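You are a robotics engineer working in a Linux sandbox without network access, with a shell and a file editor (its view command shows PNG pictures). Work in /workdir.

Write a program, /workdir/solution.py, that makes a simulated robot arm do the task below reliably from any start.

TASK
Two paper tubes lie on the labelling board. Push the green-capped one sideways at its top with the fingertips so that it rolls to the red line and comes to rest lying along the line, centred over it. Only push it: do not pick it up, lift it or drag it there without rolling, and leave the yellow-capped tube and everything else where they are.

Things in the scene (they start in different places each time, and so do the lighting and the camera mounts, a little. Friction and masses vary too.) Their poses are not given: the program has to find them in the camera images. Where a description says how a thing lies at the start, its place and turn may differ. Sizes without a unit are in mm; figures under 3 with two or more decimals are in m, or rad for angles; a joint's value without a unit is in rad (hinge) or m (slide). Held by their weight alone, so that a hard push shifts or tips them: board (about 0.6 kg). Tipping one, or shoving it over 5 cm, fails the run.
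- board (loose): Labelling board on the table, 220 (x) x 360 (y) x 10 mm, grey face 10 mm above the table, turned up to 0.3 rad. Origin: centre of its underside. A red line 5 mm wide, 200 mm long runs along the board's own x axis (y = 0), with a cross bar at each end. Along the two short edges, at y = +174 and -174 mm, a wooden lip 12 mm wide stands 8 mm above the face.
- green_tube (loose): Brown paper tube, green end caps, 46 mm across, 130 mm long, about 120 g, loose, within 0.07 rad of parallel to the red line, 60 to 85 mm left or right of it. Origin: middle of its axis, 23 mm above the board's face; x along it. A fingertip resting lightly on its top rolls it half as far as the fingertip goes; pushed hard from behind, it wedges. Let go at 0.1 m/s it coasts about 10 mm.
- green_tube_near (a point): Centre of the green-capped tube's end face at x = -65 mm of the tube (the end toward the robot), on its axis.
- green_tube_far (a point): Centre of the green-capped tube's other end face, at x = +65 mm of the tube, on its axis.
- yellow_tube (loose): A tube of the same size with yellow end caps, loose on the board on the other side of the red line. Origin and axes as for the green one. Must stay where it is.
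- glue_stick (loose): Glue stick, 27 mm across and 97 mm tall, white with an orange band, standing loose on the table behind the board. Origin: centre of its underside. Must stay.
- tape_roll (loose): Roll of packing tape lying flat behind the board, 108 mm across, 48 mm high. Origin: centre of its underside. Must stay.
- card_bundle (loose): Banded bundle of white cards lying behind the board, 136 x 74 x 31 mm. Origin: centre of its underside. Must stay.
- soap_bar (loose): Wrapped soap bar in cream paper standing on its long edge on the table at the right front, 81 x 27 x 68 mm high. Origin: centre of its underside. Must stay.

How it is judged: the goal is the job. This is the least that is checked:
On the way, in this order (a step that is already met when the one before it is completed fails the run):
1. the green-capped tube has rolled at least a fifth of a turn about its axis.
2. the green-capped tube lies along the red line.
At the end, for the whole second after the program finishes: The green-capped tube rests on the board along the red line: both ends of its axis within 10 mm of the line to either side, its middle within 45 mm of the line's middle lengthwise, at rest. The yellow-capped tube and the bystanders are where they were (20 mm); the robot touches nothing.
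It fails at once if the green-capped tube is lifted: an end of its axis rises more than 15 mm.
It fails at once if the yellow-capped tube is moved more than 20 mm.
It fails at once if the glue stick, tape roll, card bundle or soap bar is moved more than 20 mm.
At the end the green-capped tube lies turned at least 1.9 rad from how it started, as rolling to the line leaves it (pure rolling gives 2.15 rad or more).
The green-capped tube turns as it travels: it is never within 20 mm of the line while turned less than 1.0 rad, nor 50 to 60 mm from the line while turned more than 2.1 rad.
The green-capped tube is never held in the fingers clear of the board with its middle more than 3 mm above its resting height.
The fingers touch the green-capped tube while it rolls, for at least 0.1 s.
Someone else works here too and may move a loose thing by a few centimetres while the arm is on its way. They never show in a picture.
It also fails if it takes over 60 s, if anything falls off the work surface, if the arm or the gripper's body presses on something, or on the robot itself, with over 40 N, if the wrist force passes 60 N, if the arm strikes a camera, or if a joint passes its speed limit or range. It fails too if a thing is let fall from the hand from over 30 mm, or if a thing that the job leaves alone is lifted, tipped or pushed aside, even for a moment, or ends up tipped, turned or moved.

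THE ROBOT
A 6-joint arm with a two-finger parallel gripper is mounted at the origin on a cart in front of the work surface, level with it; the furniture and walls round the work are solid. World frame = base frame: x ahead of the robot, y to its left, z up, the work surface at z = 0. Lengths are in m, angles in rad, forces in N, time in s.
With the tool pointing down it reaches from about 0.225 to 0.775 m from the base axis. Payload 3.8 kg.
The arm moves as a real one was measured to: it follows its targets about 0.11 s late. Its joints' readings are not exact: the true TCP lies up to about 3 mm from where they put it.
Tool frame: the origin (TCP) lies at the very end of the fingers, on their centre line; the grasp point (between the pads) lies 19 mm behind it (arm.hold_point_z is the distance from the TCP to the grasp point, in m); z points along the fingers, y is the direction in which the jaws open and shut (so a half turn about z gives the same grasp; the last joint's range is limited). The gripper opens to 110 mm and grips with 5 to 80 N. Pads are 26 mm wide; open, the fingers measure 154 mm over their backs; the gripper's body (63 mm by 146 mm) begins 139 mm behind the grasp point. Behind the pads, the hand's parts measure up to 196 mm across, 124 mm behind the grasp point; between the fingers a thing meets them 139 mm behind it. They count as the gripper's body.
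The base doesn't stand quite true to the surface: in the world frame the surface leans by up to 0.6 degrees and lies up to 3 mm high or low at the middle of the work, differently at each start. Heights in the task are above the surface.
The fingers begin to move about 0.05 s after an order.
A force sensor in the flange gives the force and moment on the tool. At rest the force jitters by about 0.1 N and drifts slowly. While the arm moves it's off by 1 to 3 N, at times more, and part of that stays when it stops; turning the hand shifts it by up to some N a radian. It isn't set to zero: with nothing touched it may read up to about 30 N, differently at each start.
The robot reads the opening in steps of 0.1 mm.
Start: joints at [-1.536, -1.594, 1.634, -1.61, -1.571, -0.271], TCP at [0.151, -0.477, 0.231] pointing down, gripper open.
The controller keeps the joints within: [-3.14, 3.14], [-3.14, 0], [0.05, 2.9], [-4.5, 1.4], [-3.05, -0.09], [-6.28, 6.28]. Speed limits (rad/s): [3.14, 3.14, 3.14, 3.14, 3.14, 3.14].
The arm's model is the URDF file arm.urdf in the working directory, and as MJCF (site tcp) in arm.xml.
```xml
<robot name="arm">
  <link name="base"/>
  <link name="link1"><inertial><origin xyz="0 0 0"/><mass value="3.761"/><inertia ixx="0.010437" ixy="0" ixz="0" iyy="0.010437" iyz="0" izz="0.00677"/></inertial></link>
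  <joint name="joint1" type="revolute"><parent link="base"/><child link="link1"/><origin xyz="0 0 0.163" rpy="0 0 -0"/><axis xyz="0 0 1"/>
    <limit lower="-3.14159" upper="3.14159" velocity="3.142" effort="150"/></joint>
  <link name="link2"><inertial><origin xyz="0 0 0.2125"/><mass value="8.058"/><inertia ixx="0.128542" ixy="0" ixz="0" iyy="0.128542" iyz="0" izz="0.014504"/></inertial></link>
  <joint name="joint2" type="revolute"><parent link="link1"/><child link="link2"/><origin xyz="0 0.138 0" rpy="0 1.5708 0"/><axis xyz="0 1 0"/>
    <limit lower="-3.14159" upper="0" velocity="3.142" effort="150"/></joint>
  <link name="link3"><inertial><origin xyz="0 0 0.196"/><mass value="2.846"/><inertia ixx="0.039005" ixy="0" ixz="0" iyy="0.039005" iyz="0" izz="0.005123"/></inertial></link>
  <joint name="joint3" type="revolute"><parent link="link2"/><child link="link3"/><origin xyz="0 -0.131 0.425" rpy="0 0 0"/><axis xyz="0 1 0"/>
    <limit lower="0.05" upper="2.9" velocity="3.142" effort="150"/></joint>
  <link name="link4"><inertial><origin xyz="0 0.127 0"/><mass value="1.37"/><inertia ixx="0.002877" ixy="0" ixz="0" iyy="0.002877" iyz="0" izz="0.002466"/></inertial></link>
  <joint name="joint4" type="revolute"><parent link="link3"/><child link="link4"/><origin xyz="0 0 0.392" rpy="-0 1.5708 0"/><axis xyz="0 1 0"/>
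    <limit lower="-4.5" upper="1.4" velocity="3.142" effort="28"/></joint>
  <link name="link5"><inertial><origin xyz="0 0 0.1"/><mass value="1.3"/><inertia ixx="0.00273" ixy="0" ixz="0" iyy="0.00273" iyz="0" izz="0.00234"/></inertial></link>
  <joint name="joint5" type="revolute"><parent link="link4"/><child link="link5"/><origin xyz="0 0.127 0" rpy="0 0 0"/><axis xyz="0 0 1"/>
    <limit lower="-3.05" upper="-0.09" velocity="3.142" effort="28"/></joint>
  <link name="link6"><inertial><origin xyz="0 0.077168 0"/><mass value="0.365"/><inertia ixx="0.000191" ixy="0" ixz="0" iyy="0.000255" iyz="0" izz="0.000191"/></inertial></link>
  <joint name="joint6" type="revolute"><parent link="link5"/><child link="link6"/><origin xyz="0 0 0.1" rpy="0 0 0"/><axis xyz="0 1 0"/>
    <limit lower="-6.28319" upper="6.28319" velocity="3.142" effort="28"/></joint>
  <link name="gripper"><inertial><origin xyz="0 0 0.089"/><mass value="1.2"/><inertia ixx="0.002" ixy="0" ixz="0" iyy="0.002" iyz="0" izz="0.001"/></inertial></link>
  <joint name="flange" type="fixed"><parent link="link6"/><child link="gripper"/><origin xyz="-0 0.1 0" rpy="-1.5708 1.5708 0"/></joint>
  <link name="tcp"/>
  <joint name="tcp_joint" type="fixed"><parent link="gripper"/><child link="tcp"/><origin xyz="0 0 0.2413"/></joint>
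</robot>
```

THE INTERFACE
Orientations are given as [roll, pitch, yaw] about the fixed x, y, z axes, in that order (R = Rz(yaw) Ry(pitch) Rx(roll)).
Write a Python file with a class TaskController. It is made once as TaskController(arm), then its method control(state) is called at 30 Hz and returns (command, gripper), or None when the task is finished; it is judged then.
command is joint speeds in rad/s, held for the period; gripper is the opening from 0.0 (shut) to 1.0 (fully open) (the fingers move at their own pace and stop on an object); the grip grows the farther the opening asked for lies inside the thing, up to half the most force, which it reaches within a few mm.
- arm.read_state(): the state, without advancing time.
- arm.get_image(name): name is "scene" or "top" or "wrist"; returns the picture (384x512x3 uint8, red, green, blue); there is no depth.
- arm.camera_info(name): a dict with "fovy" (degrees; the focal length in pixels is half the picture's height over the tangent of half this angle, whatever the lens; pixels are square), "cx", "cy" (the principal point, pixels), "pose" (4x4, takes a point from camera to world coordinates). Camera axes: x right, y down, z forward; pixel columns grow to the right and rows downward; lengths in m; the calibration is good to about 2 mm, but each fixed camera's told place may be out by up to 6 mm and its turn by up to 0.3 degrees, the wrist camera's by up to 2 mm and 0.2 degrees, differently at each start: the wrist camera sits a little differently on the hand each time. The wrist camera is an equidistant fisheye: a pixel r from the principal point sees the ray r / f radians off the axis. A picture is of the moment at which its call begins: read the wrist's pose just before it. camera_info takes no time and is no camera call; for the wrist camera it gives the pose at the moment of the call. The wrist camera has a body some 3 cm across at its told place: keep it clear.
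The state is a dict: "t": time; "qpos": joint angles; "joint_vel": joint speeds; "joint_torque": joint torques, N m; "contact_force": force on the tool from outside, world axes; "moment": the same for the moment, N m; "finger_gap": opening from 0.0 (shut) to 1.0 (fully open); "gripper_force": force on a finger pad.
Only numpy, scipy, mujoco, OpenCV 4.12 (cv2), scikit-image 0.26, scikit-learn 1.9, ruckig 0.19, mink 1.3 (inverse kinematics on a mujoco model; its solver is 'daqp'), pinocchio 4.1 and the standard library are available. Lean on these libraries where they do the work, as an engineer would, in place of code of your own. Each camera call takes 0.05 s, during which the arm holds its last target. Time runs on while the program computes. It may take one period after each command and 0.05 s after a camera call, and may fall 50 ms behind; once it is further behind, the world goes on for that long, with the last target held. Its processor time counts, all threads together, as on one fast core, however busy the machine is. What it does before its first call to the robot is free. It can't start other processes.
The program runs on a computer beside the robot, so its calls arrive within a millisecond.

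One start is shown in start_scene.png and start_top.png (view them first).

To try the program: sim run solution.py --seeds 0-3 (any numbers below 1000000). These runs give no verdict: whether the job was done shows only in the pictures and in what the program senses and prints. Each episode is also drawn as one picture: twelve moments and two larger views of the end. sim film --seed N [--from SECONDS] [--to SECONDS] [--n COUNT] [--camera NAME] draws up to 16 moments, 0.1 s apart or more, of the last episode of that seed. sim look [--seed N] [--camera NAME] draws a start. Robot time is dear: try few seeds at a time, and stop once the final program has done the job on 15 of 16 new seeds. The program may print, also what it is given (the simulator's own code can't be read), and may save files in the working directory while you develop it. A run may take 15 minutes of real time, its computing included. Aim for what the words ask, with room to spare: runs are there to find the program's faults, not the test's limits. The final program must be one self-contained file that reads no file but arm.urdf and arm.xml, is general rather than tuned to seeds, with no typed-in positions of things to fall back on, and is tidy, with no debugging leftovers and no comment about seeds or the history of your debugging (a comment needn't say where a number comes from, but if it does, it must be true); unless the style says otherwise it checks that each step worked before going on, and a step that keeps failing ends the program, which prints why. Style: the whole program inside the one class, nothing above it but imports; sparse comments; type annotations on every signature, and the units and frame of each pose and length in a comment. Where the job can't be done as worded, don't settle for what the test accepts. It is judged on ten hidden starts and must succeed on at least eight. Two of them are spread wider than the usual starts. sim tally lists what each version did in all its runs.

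View /workdir/start_scene.png

View /workdir/start_top.png

```bash
cd /workdir; ls -la; cat arm.xml; sim --help; nproc
```

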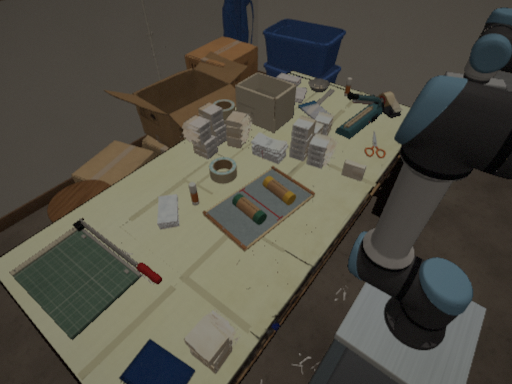

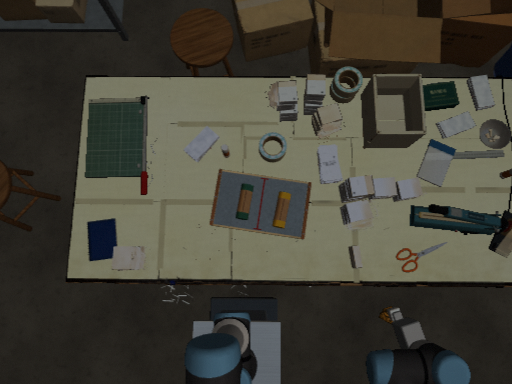

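```text
total 524
drwxr-xr-x  3 agent agent   4096 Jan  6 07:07 .
drwxr-xr-x 23 root  root    4096 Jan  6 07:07 ..
-rw-r--r--  1 agent agent   2853 Jan  1  1970 arm.urdf
-rw-r--r--  1 agent agent   1907 Jan  1  1970 arm.xml
drwxr-xr-x  2 agent agent   4096 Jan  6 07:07 pics
-rw-r--r--  1 agent agent 263344 Jan  1  1970 start_scene.png
-rw-r--r--  1 agent agent 247835 Jan  1  1970 start_top.png
<mujoco model="arm">
  <compiler angle="radian" eulerseq="XYZ"/>
  <worldbody>
    <body name="link1" pos="0 0 0.163" euler="0 0 -0">
      <joint name="joint1" axis="0 0 1" range="-3.14159 3.14159" armature="2.93"/>
      <inertial pos="0 0 0" mass="3.761" fullinertia="0.010437 0.010437 0.00677 0 0 0"/>
      <body name="link2" pos="0 0.138 0" euler="0 1.5708 0">
        <joint name="joint2" axis="0 1 0" range="-3.14159 0" armature="2.94"/>
        <inertial pos="0 0 0.2125" mass="8.058" fullinertia="0.128542 0.128542 0.014504 0 0 0"/>
        <body name="link3" pos="0 -0.131 0.425" euler="0 0 0">
          <joint name="joint3" axis="0 1 0" range="0.05 2.9" armature="2.6"/>
          <inertial pos="0 0 0.196" mass="2.846" fullinertia="0.039005 0.039005 0.005123 0 0 0"/>
          <body name="link4" pos="0 0 0.392" euler="-0 1.5708 0">
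            <joint name="joint4" axis="0 1 0" range="-4.5 1.4" armature="0.307"/>
            <inertial pos="0 0.127 0" mass="1.37" fullinertia="0.002877 0.002877 0.002466 0 0 0"/>
            <body name="link5" pos="0 0.127 0" euler="0 0 0">
              <joint name="joint5" axis="0 0 1" range="-3.05 -0.09" armature="0.302"/>
              <inertial pos="0 0 0.1" mass="1.3" fullinertia="0.00273 0.00273 0.00234 0 0 0"/>
              <body name="link6" pos="0 0 0.1" euler="0 0 0">
                <joint name="joint6" axis="0 1 0" range="-6.28319 6.28319" armature="0.292"/>
                <inertial pos="0 0.077168 0" mass="0.365" fullinertia="0.000191 0.000255 0.000191 0 0 0"/>
                <body name="gripper" pos="-0 0.1 0" euler="-1.5708 1.5708 0">
                  <inertial pos="0 0 0.089" mass="1.2" diaginertia="0.002 0.002 0.001"/>
                  <site name="tcp" pos="0 0 0.2413"/>
                </body>
              </body>
            </body>
          </body>
        </body>
      </body>
    </body>
  </worldbody>
</mujoco>usage: sim [-h] {run,look,film,tally} ...

positional arguments:
  {run,look,film,tally}

options:
  -h, --help            show this help message and exit
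4
```

```bash
cd /workdir; for c in run look film tally; do sim $c --help; done; ls pics; sim look --seed 1 --camera wrist; sim look --seed 1 --camera top; python -c "
import cv2
a=cv2.imread('start_top.png');cv2.imwrite('/tmp/z.png',cv2.resize(a[130:270,180:380],None,fx=5,fy=5,interpolation=cv2.INTER_CUBIC))"
```

View /tmp/z.png

```text
usage: sim run [-h] [--seeds SEEDS] [--film] program

positional arguments:
  program

options:
  -h, --help     show this help message and exit
  --seeds SEEDS
  --film
usage: sim look [-h] [--seed SEED] [--camera CAMERA]

options:
  -h, --help       show this help message and exit
  --seed SEED
  --camera CAMERA
usage: sim film [-h] [--seed SEED] [--from START] [--to STOP] [--n N]
                [--camera CAMERA]

options:
  -h, --help       show this help message and exit
  --seed SEED
  --from START
  --to STOP
  --n N
  --camera CAMERA
usage: sim tally [-h] [program]

positional arguments:
  program

options:
  -h, --help  show this help message and exit
picture: /workdir/pics/look_1.png
picture: /workdir/pics/look_2.png
```

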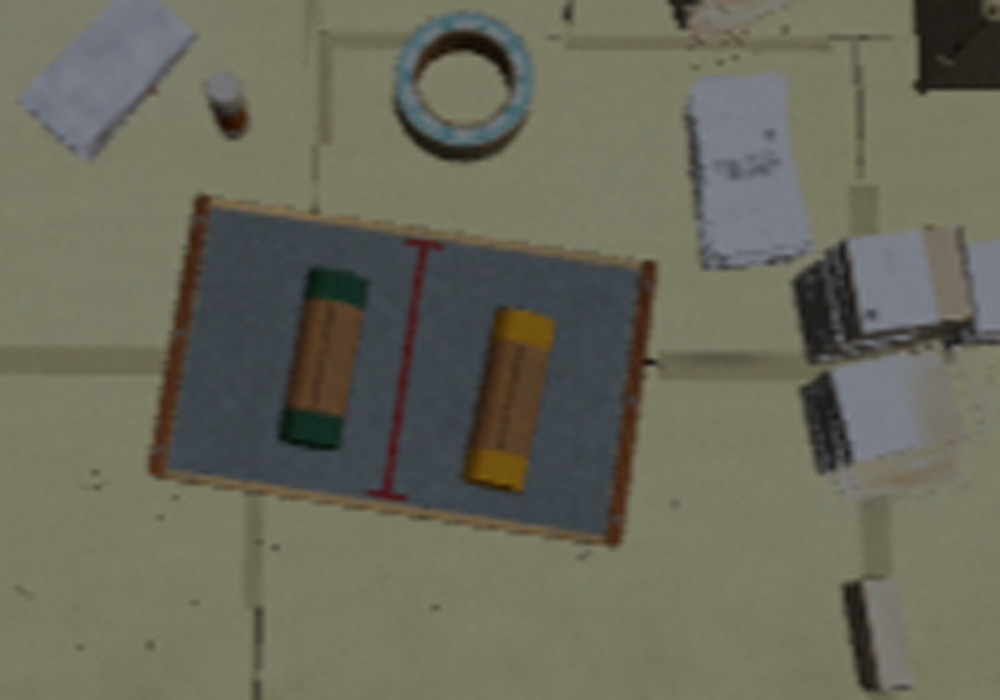

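View /workdir/pics/look_1.png

View /workdir/pics/look_2.png

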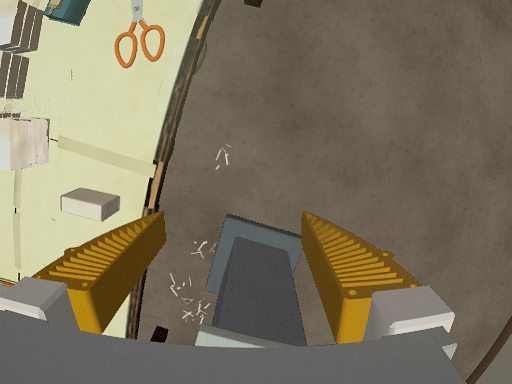

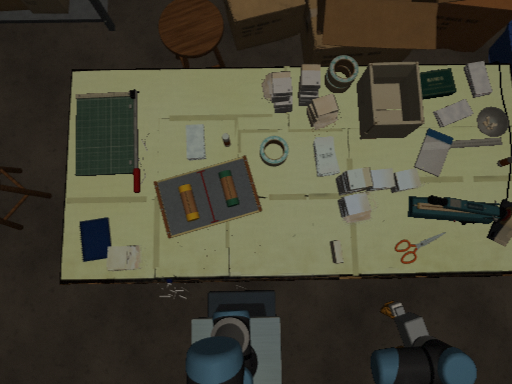

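```bash
cd /workdir; mkdir -p dev; cat > dev/p0.py <<'E'
import numpy as np, pickle, time
class TaskController:
    def __init__(s, arm): s.arm=arm
    def control(s, st):
        d={n:(s.arm.camera_info(n), s.arm.get_image(n)) for n in ('top','scene','wrist')}
        np.set_printoptions(precision=4,suppress=True)
        print(st, s.arm.hold_point_z)
        for n in d: print(n,d[n][0])
        pickle.dump((st,d),open('/workdir/dev/p0_%d.pkl'%(time.time()*1000%1e9),'wb'))
        return None
E
sim run dev/p0.py --seeds 0-1; ls dev pics; for s in 2 3 4 5 6 7 8 9 10 11 12 13; do sim look --seed $s --camera top; done
```

```text
seed 0: ran (1.45 s)
  peaks (forces smoothed over 0.04 s; joint_speed as a share of its limit): {'wrist_N': 0.02, 'joint_speed': 0.0}
  printed:
    {'t': 0.0, 'qpos': array([-1.5363, -1.5943,  1.6338, -1.6103, -1.5708, -0.2713]), 'joint_vel': array([ 0.0007, -0.0004, -0.0011, -0.0008, -0.0014, -0.0002]), 'joint_torque': array([ -0.0442, -23.0579, -24.5838,  -2.8937,  -0.0122,   0.0217]), 'contact_force': array([ 2.2952,  4.0643, -6.7856]), 'moment': array([ 0.1411, -0.1444, -0.0382]), 'gripper_force': 0.0, 'finger_gap': 1.0000180995475114} 0.0189
    top {'fovy': 53.66706328123037, 'cx': 256.0341475509324, 'cy': 190.60858878891688, 'pose': array([[ 0.0026, -0.9857,  0.1687,  0.3979],
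           [-1.    , -0.002 ,  0.0038, -0.0639],
           [-0.0034, -0.1687, -0.9857,  1.4224],
           [ 0.    ,  0.    ,  0.    ,  1.    ]])}
    scene {'fovy': 62.5796436599386, 'cx': 252.7518566502961, 'cy': 190.94761374462527, 'pose': array([[-0.7942, -0.4128,  0.4459,  0.1028],
           [-0.6073,  0.566 , -0.5575,  0.5304],
           [-0.0222, -0.7136, -0.7002,  0.8297],
           [ 0.    ,  0.    ,  0.    ,  1.    ]])}
    wrist {'fovy': 65.70646984690485, 'cx': 256.36550451116545, 'cy': 193.85526265830612, 'pose': array([[-0.954 , -0.2907, -0.0733,  0.1576],
           [-0.2998,  0.9255,  0.2315, -0.5585],
           [ 0.0006,  0.2428, -0.9701,  0.4526],
           [ 0.    ,  0.    ,  0.    ,  1.    ]])}
seed 1: ran (1.45 s)
  peaks (forces smoothed over 0.04 s; joint_speed as a share of its limit): {'wrist_N': 0.03, 'joint_speed': 0.0}
  printed:
    {'t': 0.0, 'qpos': array([-1.5363, -1.5943,  1.6338, -1.6103, -1.5708, -0.2713]), 'joint_vel': array([ 0.0003,  0.0007, -0.0012, -0.0005,  0.0015,  0.0008]), 'joint_torque': array([  0.2596, -23.3772, -24.5363,  -2.8707,   0.0698,   0.0505]), 'contact_force': array([ 0.5094, -4.122 , -1.7564]), 'moment': array([-0.0449,  0.0007, -0.0053]), 'gripper_force': 0.0, 'finger_gap': 1.0000180995475114} 0.0189
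    top {'fovy': 53.66706328123037, 'cx': 256.0341475509324, 'cy': 190.60858878891688, 'pose': array([[-0.0191, -0.9903,  0.1376,  0.4091],
           [-0.9998,  0.0183, -0.0067, -0.0659],
           [ 0.0041, -0.1378, -0.9905,  1.4168],
           [ 0.    ,  0.    ,  0.    ,  1.    ]])}
    scene {'fovy': 62.5796436599386, 'cx': 252.7518566502961, 'cy': 190.94761374462527, 'pose': array([[-0.7617, -0.4549,  0.4614,  0.1257],
           [-0.6479,  0.5323, -0.5449,  0.5539],
           [ 0.0023, -0.714 , -0.7002,  0.8299],
           [ 0.    ,  0.    ,  0.    ,  1.    ]])}
    wrist {'fovy': 65.70646984690485, 'cx': 256.36550451116545, 'cy': 193.85526265830612, 'pose': array([[-0.954 , -0.2907, -0.0733,  0.1576],
           [-0.2998,  0.9255,  0.2315, -0.5585],
           [ 0.0006,  0.2428, -0.9701,  0.4526],
           [ 0.    ,  0.    ,  0.    ,  1.    ]])}
2 run
dev:
p0.py
p0_219325603.pkl
p0_219326888.pkl

pics:
look_1.png
look_2.png
picture: /workdir/pics/look_3.png
picture: /workdir/pics/look_4.png
picture: /workdir/pics/look_5.png
picture: /workdir/pics/look_6.png
picture: /workdir/pics/look_7.png
picture: /workdir/pics/look_8.png
picture: /workdir/pics/look_9.png
picture: /workdir/pics/look_10.png
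picture: /workdir/pics/look_11.png
picture: /workdir/pics/look_12.png
picture: /workdir/pics/look_13.png
picture: /workdir/pics/look_14.png
```

```bash
cd /workdir; python -c "
import cv2,numpy as np
im=[cv2.resize(cv2.imread(f'pics/look_{i}.png')[110:290,140:380],None,fx=1.7,fy=1.7) for i in range(3,15)]
cv2.imwrite('/tmp/z.png',np.vstack([np.hstack(im[i:i+4]) for i in (0,4,8)]))
import mujoco,pickle,glob
m=mujoco.MjModel.from_xml_path('arm.xml');d=mujoco.MjData(m)
np.set_printoptions(precision=4,suppress=True)
for f in glob.glob('dev/*.pkl'):
  st,D=pickle.load(open(f,'rb'));d.qpos[:]=st['qpos'];mujoco.mj_kinematics(m,d)
  T=np.eye(4);T[:3,:3]=d.site_xmat[0].reshape(3,3);T[:3,3]=d.site_xpos[0];print(T);print(np.linalg.inv(T)@D['wrist'][0]['pose'])
"
```

View /tmp/z.png

```text
[[-0.3011  0.9536 -0.      0.1505]
 [ 0.9536  0.3011  0.     -0.4768]
 [ 0.      0.     -1.      0.2311]
 [ 0.      0.      0.      1.    ]]
[[ 0.0013  0.9701  0.2428 -0.08  ]
 [-1.      0.0014 -0.0002 -0.0179]
 [-0.0006 -0.2428  0.9701 -0.2215]
 [ 0.      0.      0.      1.    ]]
[[-0.301   0.9536 -0.      0.1505]
 [ 0.9536  0.301   0.     -0.4768]
 [ 0.      0.     -1.      0.2311]
 [ 0.      0.      0.      1.    ]]
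[[ 0.0013  0.9701  0.2428 -0.08  ]
 [-1.      0.0014 -0.0002 -0.0179]
 [-0.0006 -0.2428  0.9701 -0.2215]
 [ 0.      0.      0.      1.    ]]
```

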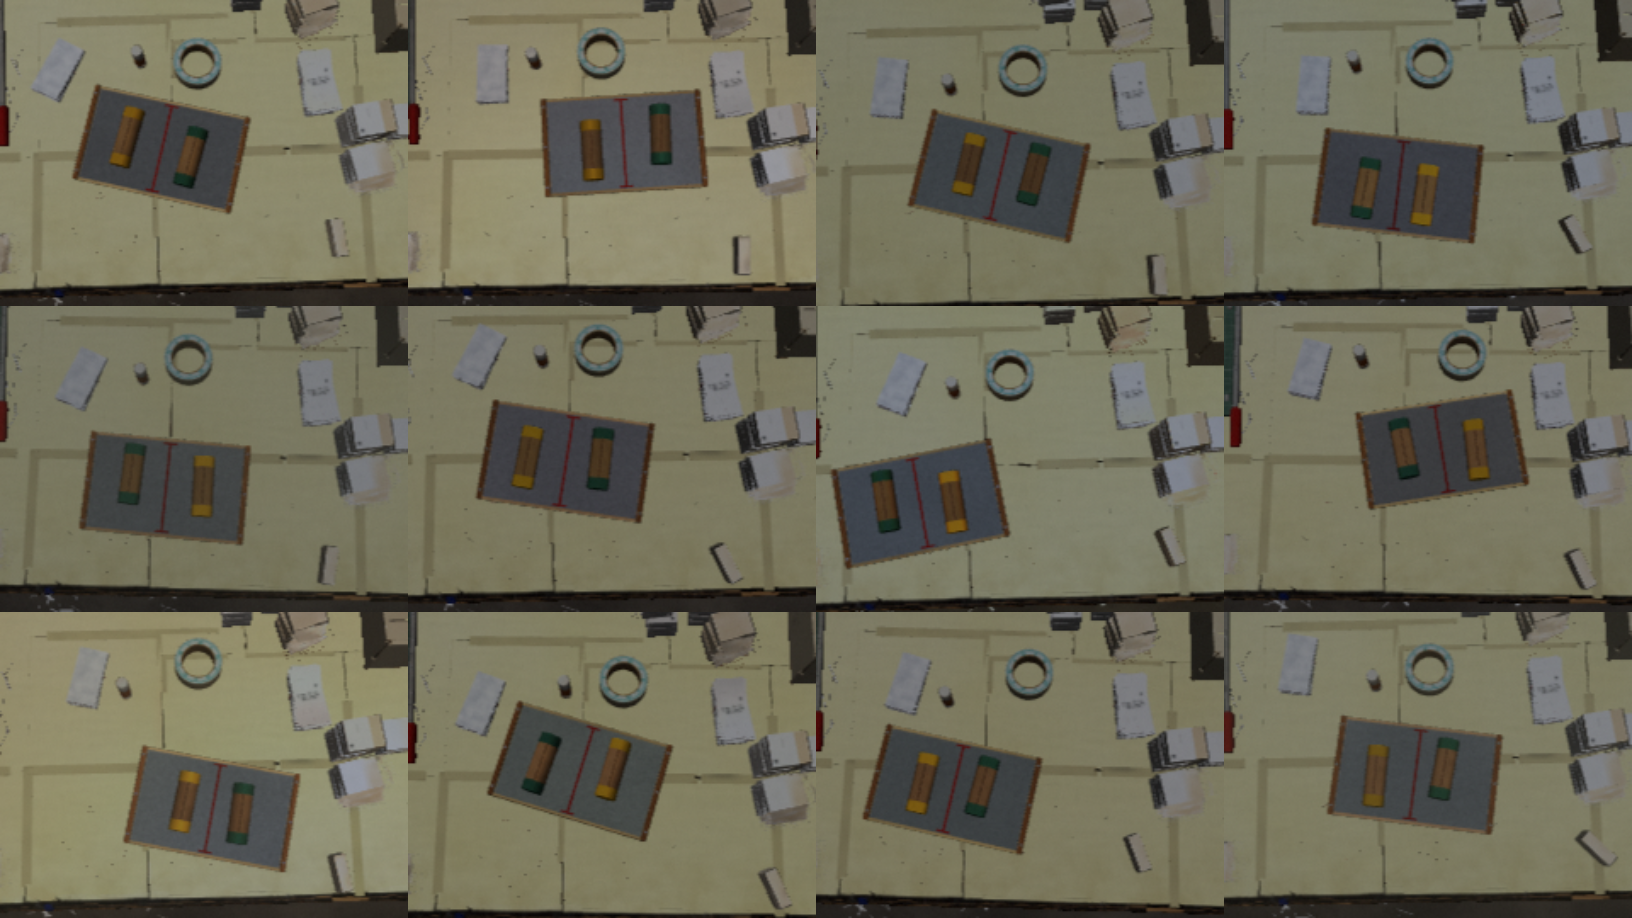

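```bash
cd /workdir; cat > dev/base.py <<'E'
import numpy as np, pickle, time, cv2, mujoco
from scipy.spatial.transform import Rotation as Ro
class B:
    def __init__(s, arm):
        s.arm=arm; s.m=mujoco.MjModel.from_xml_path('arm.xml'); s.d=mujoco.MjData(s.m)
        s.g=s.run(); s.q=None; s.grip=1.; s.log=[]; s.pics=[]; s.tag=''
    def fk(s,q):
        s.d.qpos[:]=q; mujoco.mj_kinematics(s.m,s.d); mujoco.mj_comPos(s.m,s.d)
        return s.d.site_xpos[0].copy(), s.d.site_xmat[0].reshape(3,3).copy()
    def ik(s,p,R,q):
        q=q.copy(); J=np.zeros((6,6))
        for i in range(50):
            a,b=s.fk(q); e=np.r_[p-a,Ro.from_matrix(R@b.T).as_rotvec()]
            if np.abs(e).max()<1e-6: break
            mujoco.mj_jacSite(s.m,s.d,J[:3],J[3:],0); dq=np.linalg.solve(J,e); q+=dq*min(1,.3/np.abs(dq).max())
        return q
    def control(s,st):
        s.st=st
        if s.q is None: s.q=st['qpos'].copy()
        try: q=next(s.g)
        except StopIteration:
            pickle.dump((s.log,s.pics),open('/workdir/dev/log.pkl','wb')); return None
        v=(q-s.q)*30; s.q=q
        s.log.append((s.tag,st['t'],s.fk(q)[0],s.fk(st['qpos'])[0],st['contact_force'],st['moment'],st['finger_gap']))
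        return v,s.grip
    def wait(s,T):
        for i in range(int(T*30)): yield s.q
    def movej(s,q,T):
        q0=s.q; n=int(T*30)
        for i in range(1,n+1):
            u=i/n; yield q0+(q-q0)*(10*u**3-15*u**4+6*u**5)
    def movel(s,p,T):
        p0,R=s.fk(s.q); n=int(T*30)
        for i in range(1,n+1):
            u=i/n; yield s.ik(p0+(p-p0)*(10*u**3-15*u**4+6*u**5),R,s.q)
    def pic(s,n):
        c=s.arm.camera_info(n); im=s.arm.get_image(n); s.pics.append((n,c,im,s.fk(s.st['qpos']))); return c,im
    def back(s,c,uv,z,fish):
        f=192/np.tan(np.radians(c['fovy'])/2); a=(uv-[c['cx'],c['cy']])/f
        if fish:
            r=np.linalg.norm(a,axis=1,keepdims=True)+1e-9; a=a*np.tan(r)/r
        d=np.c_[a,np.ones(len(a))]@c['pose'][:3,:3].T; o=c['pose'][:3,3]
        return o+d*((z-o[2])/d[:,2:])
    def green(s,n,near,rad):
        c,im=s.pic(n); h=cv2.cvtColor(im,cv2.COLOR_RGB2HSV)
        v,u=np.nonzero((h[...,0]>55)&(h[...,0]<88)&(h[...,1]>110)&(h[...,2]>15))
        P=s.back(c,np.c_[u,v].astype(float),.033,n=='wrist')[:,:2]; P=P[np.linalg.norm(P-near,axis=1)<rad]
        A=P[P[:,0]<P[:,0].mean()].mean(0); Bb=P[P[:,0]>P[:,0].mean()].mean(0)
        print(n,len(P),A,Bb); return (A+Bb)/2,(Bb-A)/np.linalg.norm(Bb-A)
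E
cat dev/base.py > dev/p1.py; cat >> dev/p1.py <<'E'
class TaskController(B):
    def run(s):
        c,a=s.green('top',[.55,0],.25)
        n=np.array([-a[1],a[0],0]); A=np.r_[a,0]
        R=np.c_[n,A,[0,0,-1]]   # seed 0: green left, rolls to -n
        q=s.q.copy(); q[0]+=1.3; q[5]+=1.3
        q=s.ik(np.r_[c,.16],R,q); s.grip=0.
        q1=s.ik(np.r_[c,.24],R,q)
        yield from s.movej(q1,2.2); yield from s.movej(q,.8); yield from s.wait(.4)
        c,a=s.green('wrist',c,.12)
        yield from s.movel(np.r_[c,.075],1.); yield from s.wait(.4)
        c,a=s.green('wrist',c,.12); s.pic('scene'); s.pic('top')
        yield from s.movel(np.r_[c,.066],.5); yield from s.wait(.5)
        f0=s.st['contact_force'].copy(); p=np.r_[c,.066]; s.tag='down'
        while s.st['contact_force'][2]-f0[2]<3 and p[2]>.046:
            p[2]-=.004/30; yield s.ik(p,R,s.q)
        s.tag='hold'; yield from s.wait(.6); s.green('wrist',c,.12); s.tag='roll'
        for k in range(5):
            for i in range(20):
                p-=n*.008/20; p[2]+=np.clip(s.st['contact_force'][2]-f0[2]-4,-4,20)*.0004/30; yield s.ik(p,R,s.q)
            s.green('wrist',c,.12)
        s.tag='up'; p[2]=.08; yield from s.movel(p,.7); yield from s.wait(.4); s.green('wrist',c,.12)
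E
sim run dev/p1.py --seeds 0; python - <<'E'
import pickle,cv2,numpy as np
log,pics=pickle.load(open('dev/log.pkl','rb'))
np.set_printoptions(precision=2,suppress=True,linewidth=200)
for l in log[::3]:
    if l[1]>2.5: print(l[0],round(l[1],2),l[2]*1e3,(l[3]-l[2])*1e3,l[4],l[5])
w=[p[2][...,::-1] for p in pics if p[0]=='wrist']
cv2.imwrite('/tmp/z.png',np.vstack([np.hstack(w[i:i+3]) for i in (0,3,6)]))
E
cp dev/log.pkl dev/log1.pkl
```

View /tmp/z.png

```text
seed 0: ran (15.17 s)
  peaks (forces smoothed over 0.04 s; joint_speed as a share of its limit): {'wrist_N': 4.17, 'joint_speed': 0.43}
  printed:
    top 120 [ 0.47333954 -0.12044735] [ 0.57989404 -0.14953832]
    wrist 1376 [ 0.46774624 -0.11867425] [ 0.57751366 -0.14845623]
    wrist 2337 [ 0.46717934 -0.11823659] [ 0.57904018 -0.14877621]
    wrist 2636 [ 0.46689039 -0.11820863] [ 0.5796087  -0.14909495]
    wrist 2582 [ 0.46595194 -0.12172357] [ 0.57875572 -0.15309033]
    wrist 2487 [ 0.46503505 -0.12544275] [ 0.57764289 -0.15778765]
    wrist 2403 [ 0.46387865 -0.1290216 ] [ 0.57620533 -0.16322123]
    wrist 2247 [ 0.4626096  -0.13343626] [ 0.57470173 -0.16875179]
    wrist 2087 [ 0.46120509 -0.13768005] [ 0.57281677 -0.17460874]
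    wrist 1919 [ 0.46196932 -0.13760175] [ 0.57287218 -0.17283815]
seed 0 drawn, picture: /workdir/pics/film_3_0.png
1 run
 2.55 [ 528.22 -135.87  212.1 ] [-0.71  0.39 19.01] [ 7.39  1.45 -5.77] [ 0.02 -0.3  -0.05]
 2.65 [ 528.34 -135.94  193.56] [-0.13  0.08 24.22] [ 7.93  1.45 -6.08] [ 0.01 -0.31 -0.06]
 2.75 [ 527.79 -135.63  176.63] [ 0.67 -0.37 23.77] [ 7.64  1.96 -7.09] [ 0.01 -0.31 -0.04]
 2.85 [ 527.04 -135.23  165.1 ] [ 0.96 -0.53 17.87] [ 7.54  0.74 -7.03] [-0.   -0.32 -0.05]
 2.95 [ 526.65 -135.01  160.4 ] [ 0.54 -0.3   9.12] [ 7.79  1.74 -7.22] [ 0.02 -0.3  -0.05]
 3.05 [ 526.62 -134.99  160.  ] [ 0.01 -0.01  2.33] [ 7.84  1.41 -7.55] [ 0.03 -0.31 -0.05]
 3.15 [ 526.62 -134.99  160.  ] [-0.06  0.03  0.32] [ 7.89  1.37 -7.58] [ 0.01 -0.31 -0.05]
 3.25 [ 526.62 -134.99  160.  ] [-0.02  0.01  0.03] [ 7.85  1.28 -6.72] [ 0.01 -0.31 -0.06]
 3.35 [ 526.62 -134.99  160.  ] [-0.01 -0.    0.  ] [ 7.79  1.39 -6.48] [ 0.01 -0.31 -0.05]
 3.45 [ 526.62 -134.99  159.97] [-0.   -0.    0.03] [ 7.78  1.42 -6.93] [ 0.01 -0.3  -0.05]
 3.6 [ 526.54 -134.96  158.37] [ 0.08 -0.03  1.6 ] [ 7.52  1.43 -6.82] [ 0.   -0.31 -0.05]
 3.7 [ 526.27 -134.87  152.63] [ 0.37 -0.15  6.31] [ 7.56  1.44 -6.3 ] [ 0.01 -0.31 -0.05]
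 3.8 [ 525.78 -134.69  142.16] [ 0.71 -0.3  12.5 ] [ 7.63  1.22 -5.79] [ 0.01 -0.3  -0.05]
 3.9 [ 525.12 -134.46  128.  ] [ 1.02 -0.42 17.95] [ 7.64  1.11 -6.62] [ 0.02 -0.31 -0.05]
 4.0 [ 524.37 -134.19  112.2 ] [ 1.17 -0.46 20.99] [ 6.68  2.19 -6.35] [ 0.03 -0.29 -0.06]
 4.1 [ 523.67 -133.94   97.24] [ 1.12 -0.43 20.77] [ 7.59  1.03 -6.63] [ 0.02 -0.29 -0.04]
 4.2 [ 523.12 -133.74   85.36] [ 0.88 -0.33 17.47] [ 7.77  1.28 -6.42] [ 0.02 -0.29 -0.05]
 4.3 [ 522.77 -133.62   78.02] [ 0.51 -0.17 11.86] [ 7.7  1.4 -7.3] [ 0.01 -0.31 -0.05]
 4.4 [ 522.64 -133.57   75.23] [ 0.13 -0.03  5.67] [ 6.77  1.7  -7.41] [ 0.02 -0.29 -0.05]
 4.5 [ 522.63 -133.57   75.  ] [-0.03  0.02  1.44] [ 7.72  1.45 -6.92] [ 0.01 -0.31 -0.04]
 4.6 [ 522.63 -133.57   75.  ] [-0.07  0.04  0.17] [ 7.62  1.63 -6.61] [ 0.01 -0.3  -0.05]
 4.7 [ 522.63 -133.57   75.  ] [-0.02  0.01  0.02] [ 7.23  1.67 -6.43] [ 0.02 -0.3  -0.05]
 4.8 [ 522.63 -133.57   75.  ] [-0.01 -0.    0.  ] [ 7.5   1.59 -6.57] [ 0.02 -0.3  -0.05]
 4.9 [ 522.63 -133.57   74.98] [-0.01 -0.    0.02] [ 7.42  1.64 -6.56] [ 0.02 -0.29 -0.05]
 5.15 [ 522.69 -133.56   73.9 ] [-0.05 -0.01  1.07] [ 7.11  1.49 -6.49] [ 0.02 -0.29 -0.04]
 5.25 [ 522.84 -133.54   71.06] [-0.12 -0.03  3.23] [ 7.11  0.81 -6.13] [ 0.01 -0.3  -0.05]
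 5.35 [ 523.01 -133.52   67.89] [-0.16 -0.03  4.2 ] [ 7.53  1.9  -5.96] [ 0.02 -0.3  -0.04]
 5.45 [ 523.1  -133.51   66.17] [-0.15 -0.02  2.9 ] [ 7.3   1.36 -6.45] [ 0.02 -0.31 -0.04]
 5.55 [ 523.11 -133.51   66.  ] [-0.1   0.02  0.85] [ 7.56  1.42 -6.44] [ 0.02 -0.31 -0.05]
 5.65 [ 523.11 -133.51   66.  ] [-0.06  0.02  0.1 ] [ 7.14  1.62 -6.54] [ 0.02 -0.3  -0.05]
 5.75 [ 523.11 -133.51   66.  ] [-0.01  0.    0.01] [ 7.47  1.39 -6.87] [ 0.01 -0.3  -0.05]
 5.85 [ 523.11 -133.51   66.  ] [-0. -0.  0.] [ 7.43  1.39 -6.73] [ 0.01 -0.3  -0.05]
 5.95 [ 523.11 -133.51   66.  ] [-0. -0. -0.] [ 7.52  1.41 -6.75] [ 0.01 -0.3  -0.04]
down 6.05 [ 523.11 -133.51   65.87] [-0.   -0.    0.13] [ 7.34  1.31 -6.57] [ 0.01 -0.3  -0.05]
down 6.15 [ 523.11 -133.51   65.47] [ 0.01 -0.01  0.47] [ 7.65  1.34 -6.74] [ 0.02 -0.3  -0.05]
down 6.25 [ 523.11 -133.51   65.07] [ 0.01 -0.    0.55] [ 7.36  1.44 -6.68] [ 0.01 -0.3  -0.04]
down 6.35 [ 523.11 -133.51   64.67] [ 0.   -0.    0.55] [ 7.57  1.62 -6.48] [ 0.02 -0.3  -0.05]
down 6.45 [ 523.11 -133.51   64.27] [-0.   -0.    0.55] [ 7.45  1.6  -6.67] [ 0.01 -0.3  -0.05]
down 6.55 [ 523.11 -133.51   63.87] [ 0.   -0.    0.56] [ 7.43  1.36 -6.61] [ 0.02 -0.3  -0.05]
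down 6.65 [ 523.11 -133.51   63.47] [-0.   -0.    0.55] [ 7.45  1.48 -6.77] [ 0.02 -0.3  -0.05]
down 6.75 [ 523.11 -133.51   63.07] [-0.   -0.    0.55] [ 7.64  1.84 -6.29] [ 0.03 -0.3  -0.05]
down 6.85 [ 523.11 -133.51   62.67] [-0.   -0.    0.55] [ 7.63  1.66 -6.53] [ 0.03 -0.29 -0.05]
down 6.95 [ 523.11 -133.51   62.27] [ 0.   -0.    0.55] [ 7.18  1.87 -6.37] [ 0.03 -0.3  -0.05]
down 7.05 [ 523.11 -133.51   61.87] [-0.   -0.    0.55] [ 7.33  1.49 -6.55] [ 0.02 -0.3  -0.04]
down 7.15 [ 523.11 -133.51   61.47] [-0.   -0.    0.55] [ 7.11  1.78 -6.68] [ 0.03 -0.3  -0.05]
down 7.25 [ 523.11 -133.51   61.07] [-0.   -0.    0.55] [ 7.25  1.8  -6.92] [ 0.02 -0.3  -0.05]
down 7.35 [ 523.11 -133.51   60.67] [-0.   -0.    0.55] [ 7.64  1.97 -6.42] [ 0.01 -0.3  -0.05]
down 7.45 [ 523.11 -133.51   60.27] [-0.   -0.    0.55] [ 7.63  1.53 -6.59] [ 0.02 -0.3  -0.04]
down 7.55 [ 523.11 -133.51   59.87] [0.   0.   0.55] [ 7.59  1.73 -6.54] [ 0.03 -0.3  -0.05]
down 7.65 [ 523.11 -133.51   59.47] [-0.   -0.    0.55] [ 7.7   1.56 -6.65] [ 0.02 -0.31 -0.05]
down 7.75 [ 523.11 -133.51   59.07] [ 0.   -0.    0.56] [ 7.6   1.85 -6.96] [ 0.02 -0.31 -0.06]
down 7.85 [ 523.11 -133.51   58.67] [-0.01  0.    0.55] [ 7.77  1.73 -6.81] [ 0.03 -0.32 -0.06]
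down 7.95 [ 523.11 -133.51   58.27] [-0.   -0.    0.55] [ 7.87  1.89 -6.73] [ 0.02 -0.31 -0.05]
down 8.05 [ 523.11 -133.51   57.87] [-0.   -0.    0.55] [ 7.9   2.08 -6.88] [ 0.03 -0.31 -0.05]
down 8.15 [ 523.11 -133.51   57.47] [0.   0.   0.55] [ 7.73  1.97 -6.52] [ 0.03 -0.31 -0.05]
down 8.25 [ 523.11 -133.51   57.07] [ 0.01 -0.01  0.56] [ 7.68  1.5  -5.95] [ 0.02 -0.3  -0.05]
down 8.35 [ 523.11 -133.51   56.67] [ 0.04 -0.03  0.61] [ 7.25  1.48 -4.74] [ 0.03 -0.25 -0.04]
down 8.45 [ 523.11 -133.51   56.27] [ 0.09 -0.06  0.69] [ 7.18  1.93 -3.68] [ 0.05 -0.17 -0.06]
hold 8.55 [ 523.11 -133.51   56.27] [ 0.13 -0.09  0.39] [ 6.76  1.86 -2.98] [ 0.07 -0.08 -0.05]
hold 8.65 [ 523.11 -133.51   56.27] [ 0.16 -0.11  0.31] [ 6.89  1.66 -2.58] [ 0.08 -0.04 -0.05]
hold 8.75 [ 523.11 -133.51   56.27] [ 0.16 -0.11  0.3 ] [ 6.64  1.81 -2.61] [ 0.08 -0.03 -0.06]
hold 8.85 [ 523.11 -133.51   56.27] [ 0.16 -0.12  0.3 ] [ 6.88  1.87 -2.49] [ 0.09 -0.03 -0.05]
hold 8.95 [ 523.11 -133.51   56.27] [ 0.16 -0.12  0.3 ] [ 6.56  2.03 -2.28] [ 0.09 -0.04 -0.05]
hold 9.05 [ 523.11 -133.51   56.27] [ 0.16 -0.12  0.3 ] [ 6.76  1.71 -2.55] [ 0.09 -0.03 -0.05]
roll 9.2 [ 522.79 -134.66   56.27] [0.44 0.92 0.29] [ 6.79  1.91 -2.51] [ 0.11 -0.04 -0.05]
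roll 9.3 [ 522.48 -135.82   56.28] [0.58 1.41 0.28] [ 6.84  1.81 -2.43] [ 0.1  -0.04 -0.04]
roll 9.4 [ 522.16 -136.98   56.28] [0.59 1.48 0.29] [ 6.9   1.88 -2.62] [ 0.09 -0.05 -0.06]
roll 9.5 [ 521.85 -138.14   56.27] [0.6  1.49 0.3 ] [ 6.66  1.92 -3.03] [ 0.09 -0.05 -0.05]
roll 9.6 [ 521.53 -139.29   56.26] [0.6  1.48 0.3 ] [ 6.93  1.71 -2.47] [ 0.1  -0.05 -0.05]
roll 9.7 [ 521.21 -140.45   56.26] [0.6  1.48 0.3 ] [ 6.7   1.57 -2.71] [ 0.09 -0.04 -0.05]
roll 9.8 [ 520.9  -141.61   56.25] [0.6  1.48 0.31] [ 6.76  1.85 -2.83] [ 0.1  -0.04 -0.05]
roll 9.95 [ 520.58 -142.77   56.25] [0.55 1.31 0.3 ] [ 6.78  1.83 -2.32] [ 0.11 -0.05 -0.05]
roll 10.05 [ 520.27 -143.93   56.25] [0.59 1.46 0.29] [ 6.46  1.92 -2.78] [ 0.11 -0.03 -0.04]
roll 10.15 [ 519.95 -145.08   56.24] [0.6  1.47 0.3 ] [ 6.93  2.25 -2.69] [ 0.12 -0.05 -0.05]
roll 10.25 [ 519.63 -146.24   56.24] [0.6  1.48 0.3 ] [ 6.43  1.97 -2.4 ] [ 0.11 -0.04 -0.06]
roll 10.35 [ 519.32 -147.4    56.23] [0.6  1.48 0.31] [ 6.84  1.6  -2.78] [ 0.11 -0.05 -0.06]
roll 10.45 [ 519.   -148.56   56.23] [0.6  1.48 0.3 ] [ 6.74  2.31 -2.91] [ 0.12 -0.04 -0.05]
roll 10.6 [ 518.68 -149.71   56.23] [0.48 1.02 0.3 ] [ 7.08  2.04 -2.35] [ 0.1  -0.04 -0.05]
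roll 10.7 [ 518.37 -150.87   56.23] [0.58 1.39 0.29] [ 7.19  2.13 -2.51] [ 0.13 -0.06 -0.05]
roll 10.8 [ 518.05 -152.03   56.23] [0.6  1.47 0.3 ] [ 6.55  1.99 -2.64] [ 0.13 -0.06 -0.05]
roll 10.9 [ 517.74 -153.19   56.24] [0.6  1.48 0.29] [ 6.94  2.24 -2.44] [ 0.13 -0.06 -0.05]
roll 11.0 [ 517.42 -154.34   56.22] [0.61 1.48 0.32] [ 7.14  2.2  -3.28] [ 0.13 -0.07 -0.05]
roll 11.1 [ 517.1 -155.5   56.2] [0.6  1.48 0.32] [ 6.77  1.57 -3.12] [ 0.11 -0.09 -0.05]
roll 11.2 [ 516.79 -156.66   56.17] [0.6  1.48 0.32] [ 6.62  2.09 -3.32] [ 0.11 -0.08 -0.05]
roll 11.35 [ 516.47 -157.82   56.14] [0.53 1.17 0.33] [ 6.4   1.99 -3.38] [ 0.11 -0.09 -0.05]
roll 11.45 [ 516.16 -158.97   56.11] [0.59 1.42 0.34] [ 6.51  1.93 -3.54] [ 0.1  -0.1  -0.04]
roll 11.55 [ 515.84 -160.13   56.07] [0.6  1.46 0.33] [ 6.97  2.23 -3.25] [ 0.09 -0.11 -0.05]
roll 11.65 [ 515.52 -161.29   56.04] [0.6  1.47 0.32] [ 6.83  2.14 -2.97] [ 0.08 -0.11 -0.05]
roll 11.75 [ 515.21 -162.45   56.02] [0.6  1.47 0.31] [ 7.16  1.42 -3.31] [ 0.06 -0.14 -0.04]
roll 11.85 [ 514.89 -163.6    55.98] [0.58 1.47 0.31] [ 6.98  1.61 -3.45] [ 0.05 -0.15 -0.05]
roll 11.95 [ 514.58 -164.76   55.93] [0.59 1.47 0.32] [ 7.74  1.68 -4.08] [ 0.05 -0.17 -0.05]
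roll 12.1 [ 514.26 -165.92   55.87] [0.53 1.3  0.32] [ 7.22  1.58 -4.15] [ 0.05 -0.17 -0.06]
roll 12.2 [ 513.94 -167.08   55.8 ] [0.57 1.44 0.32] [ 7.42  1.68 -3.92] [ 0.03 -0.17 -0.05]
roll 12.3 [ 513.63 -168.24   55.74] [0.57 1.47 0.32] [ 6.85  2.06 -4.42] [ 0.02 -0.18 -0.05]
roll 12.4 [ 513.31 -169.39   55.68] [0.56 1.47 0.3 ] [ 6.7   1.98 -4.19] [ 0.02 -0.18 -0.05]
roll 12.5 [ 513.   -170.55   55.61] [0.56 1.48 0.3 ] [ 7.54  1.93 -4.21] [ 0.   -0.21 -0.05]
roll 12.6 [ 512.68 -171.71   55.54] [0.55 1.48 0.29] [ 7.8   1.95 -4.42] [-0.   -0.23 -0.05]
up 12.75 [ 512.57 -172.09   55.7 ] [0.2  0.26 0.01] [ 7.07  1.59 -4.59] [-0.03 -0.23 -0.05]
up 12.85 [ 512.57 -172.09   57.75] [ 0.07 -0.03 -1.95] [ 7.4   1.85 -5.23] [-0.01 -0.25 -0.05]
up 12.95 [ 512.57 -172.09   62.49] [-0.03  0.   -5.39] [ 7.52  1.49 -7.04] [ 0.02 -0.32 -0.05]
up 13.05 [ 512.57 -172.09   68.85] [-0.09  0.05 -8.07] [ 7.73  1.35 -7.32] [ 0.02 -0.31 -0.05]
up 13.15 [ 512.57 -172.09   74.86] [-0.04  0.02 -8.36] [ 7.97  1.36 -7.31] [ 0.02 -0.31 -0.05]
up 13.25 [ 512.57 -172.09   78.75] [ 0.03 -0.02 -6.16] [ 7.26  1.46 -7.08] [ 0.   -0.3  -0.04]
up 13.35 [ 512.57 -172.09   79.98] [ 0.09 -0.06 -2.72] [ 7.32  1.43 -6.39] [ 0.02 -0.29 -0.05]
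up 13.45 [ 512.57 -172.09   80.  ] [ 0.1  -0.05 -0.53] [ 6.74  2.   -6.47] [ 0.02 -0.29 -0.05]
up 13.55 [ 512.57 -172.09   80.  ] [ 0.04 -0.03 -0.05] [ 6.94  1.83 -7.04] [ 0.02 -0.29 -0.05]
up 13.65 [ 512.57 -172.09   80.  ] [ 0.01 -0.   -0.  ] [ 6.99  1.97 -7.11] [ 0.02 -0.3  -0.04]
up 13.75 [ 512.57 -172.09   80.  ] [-0.  0.  0.] [ 6.7   1.69 -6.99] [ 0.03 -0.29 -0.05]
```

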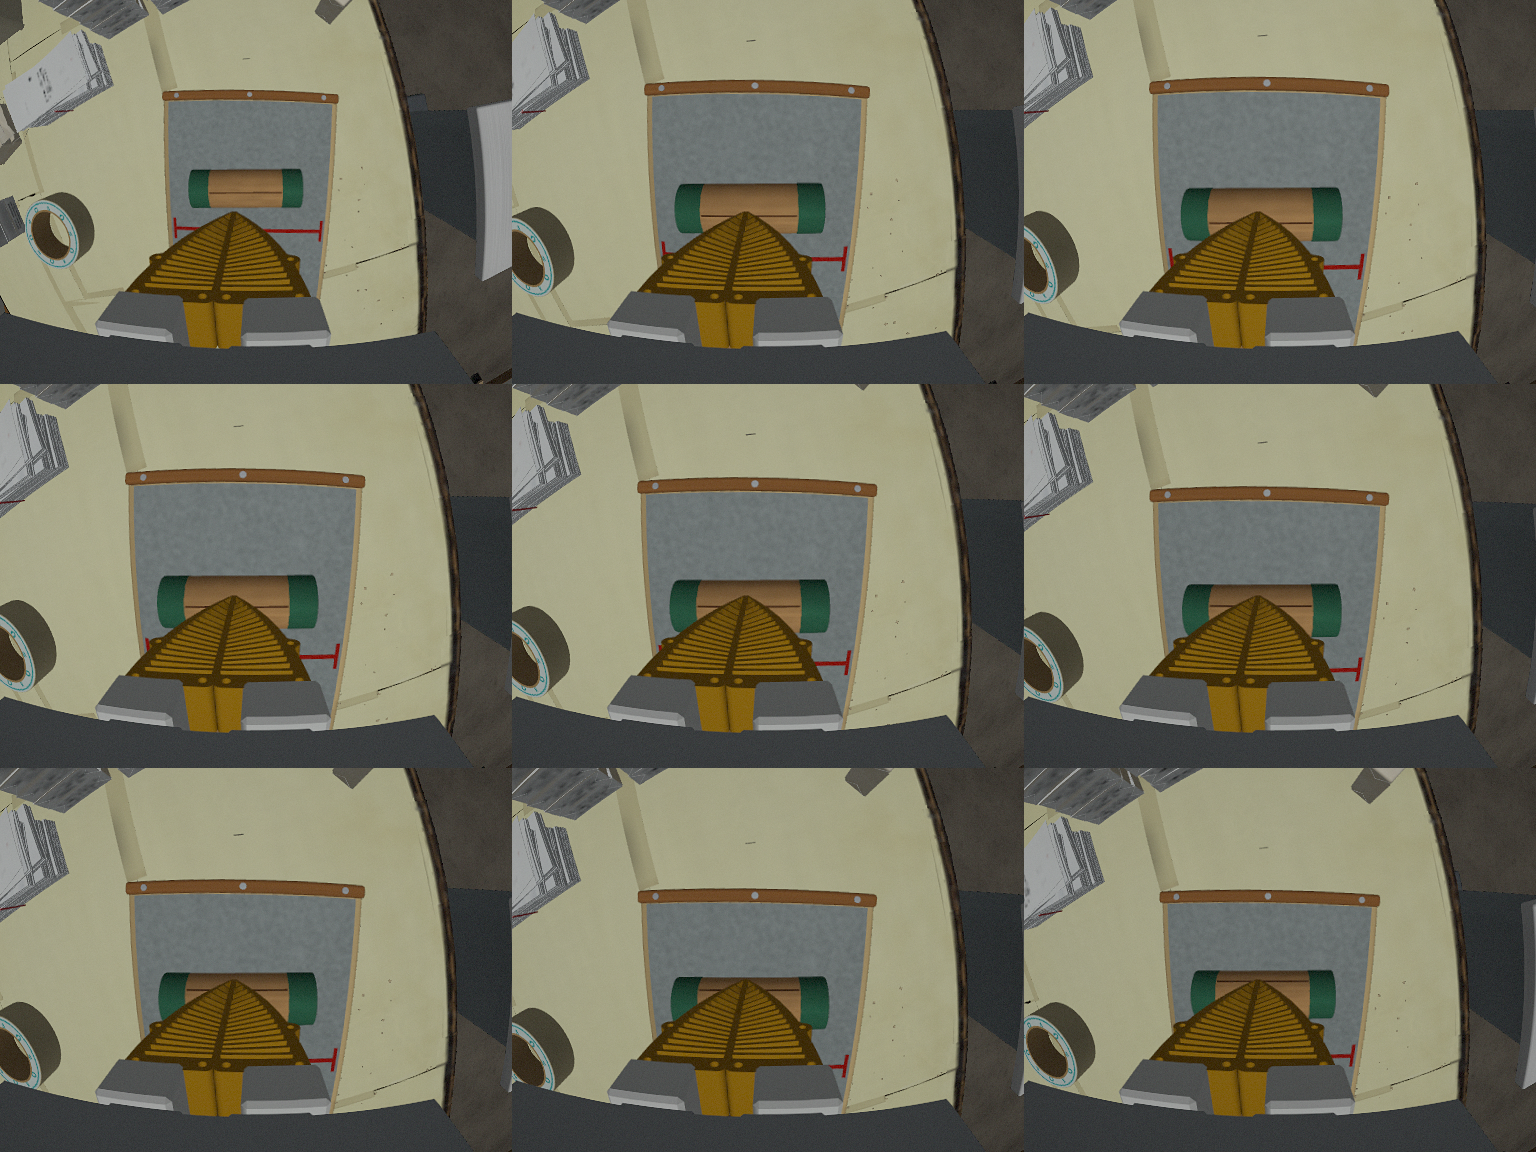

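```bash
cd /workdir; python - <<'E'
import cv2,numpy as np,pickle
log,pics=pickle.load(open('dev/log1.pkl','rb'))
def masks(im):
    h=cv2.cvtColor(im,cv2.COLOR_RGB2HSV)
    g=cv2.inRange(h,(55,100,12),(90,255,255))
    r=((h[...,0]<5)|(h[...,0]>165))&(h[...,1]>85)&(h[...,2]>25)
    o=im//2; o[g>0]=(0,255,0); o[r]=(255,0,0); return o[...,::-1]
im=[cv2.resize(masks(cv2.imread(f'pics/look_{i}.png')[...,::-1].copy())[110:290,120:380],None,fx=1.6,fy=1.6,interpolation=0) for i in range(3,15)]
a=np.vstack([np.hstack(im[i:i+4]) for i in (0,4,8)])
w=np.hstack([masks(p[2]) for p in pics if p[0]=='wrist'][:3]); w=np.pad(w,((0,0),(0,a.shape[1]-w.shape[1]),(0,0)))
cv2.imwrite('/tmp/z.png',np.vstack([a,w]))
h=cv2.cvtColor(pics[1][2],cv2.COLOR_RGB2HSV); print(h[166:212:2,198].T); print(h[225:238,300].T, h[95,200])
E
```

View /tmp/z.png

```text
[[ 94  93  77  77  74  74  71  75  77  75  76  78  75  75  76  77  75  76
   75  75  76  90  90]
 [ 16  20 255 237 130 146 126 124 128 122 145 132 142 124 144 157 144 136
  134 124 156  13  14]
 [115 116  34  43  55  63  65  68  72  71  74  79  81  82  76  81  78  79
   80  76  62 114 113]]
[[ 90  99  87  87   1   2   1   1 177  85  90  86  83]
 [ 13  22  19  24 102 255 225 184  23  28  15  15  17]
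 [115 115 118 118 107 135 135 133 110 117 116 120 119]] [ 15 165 110]
```

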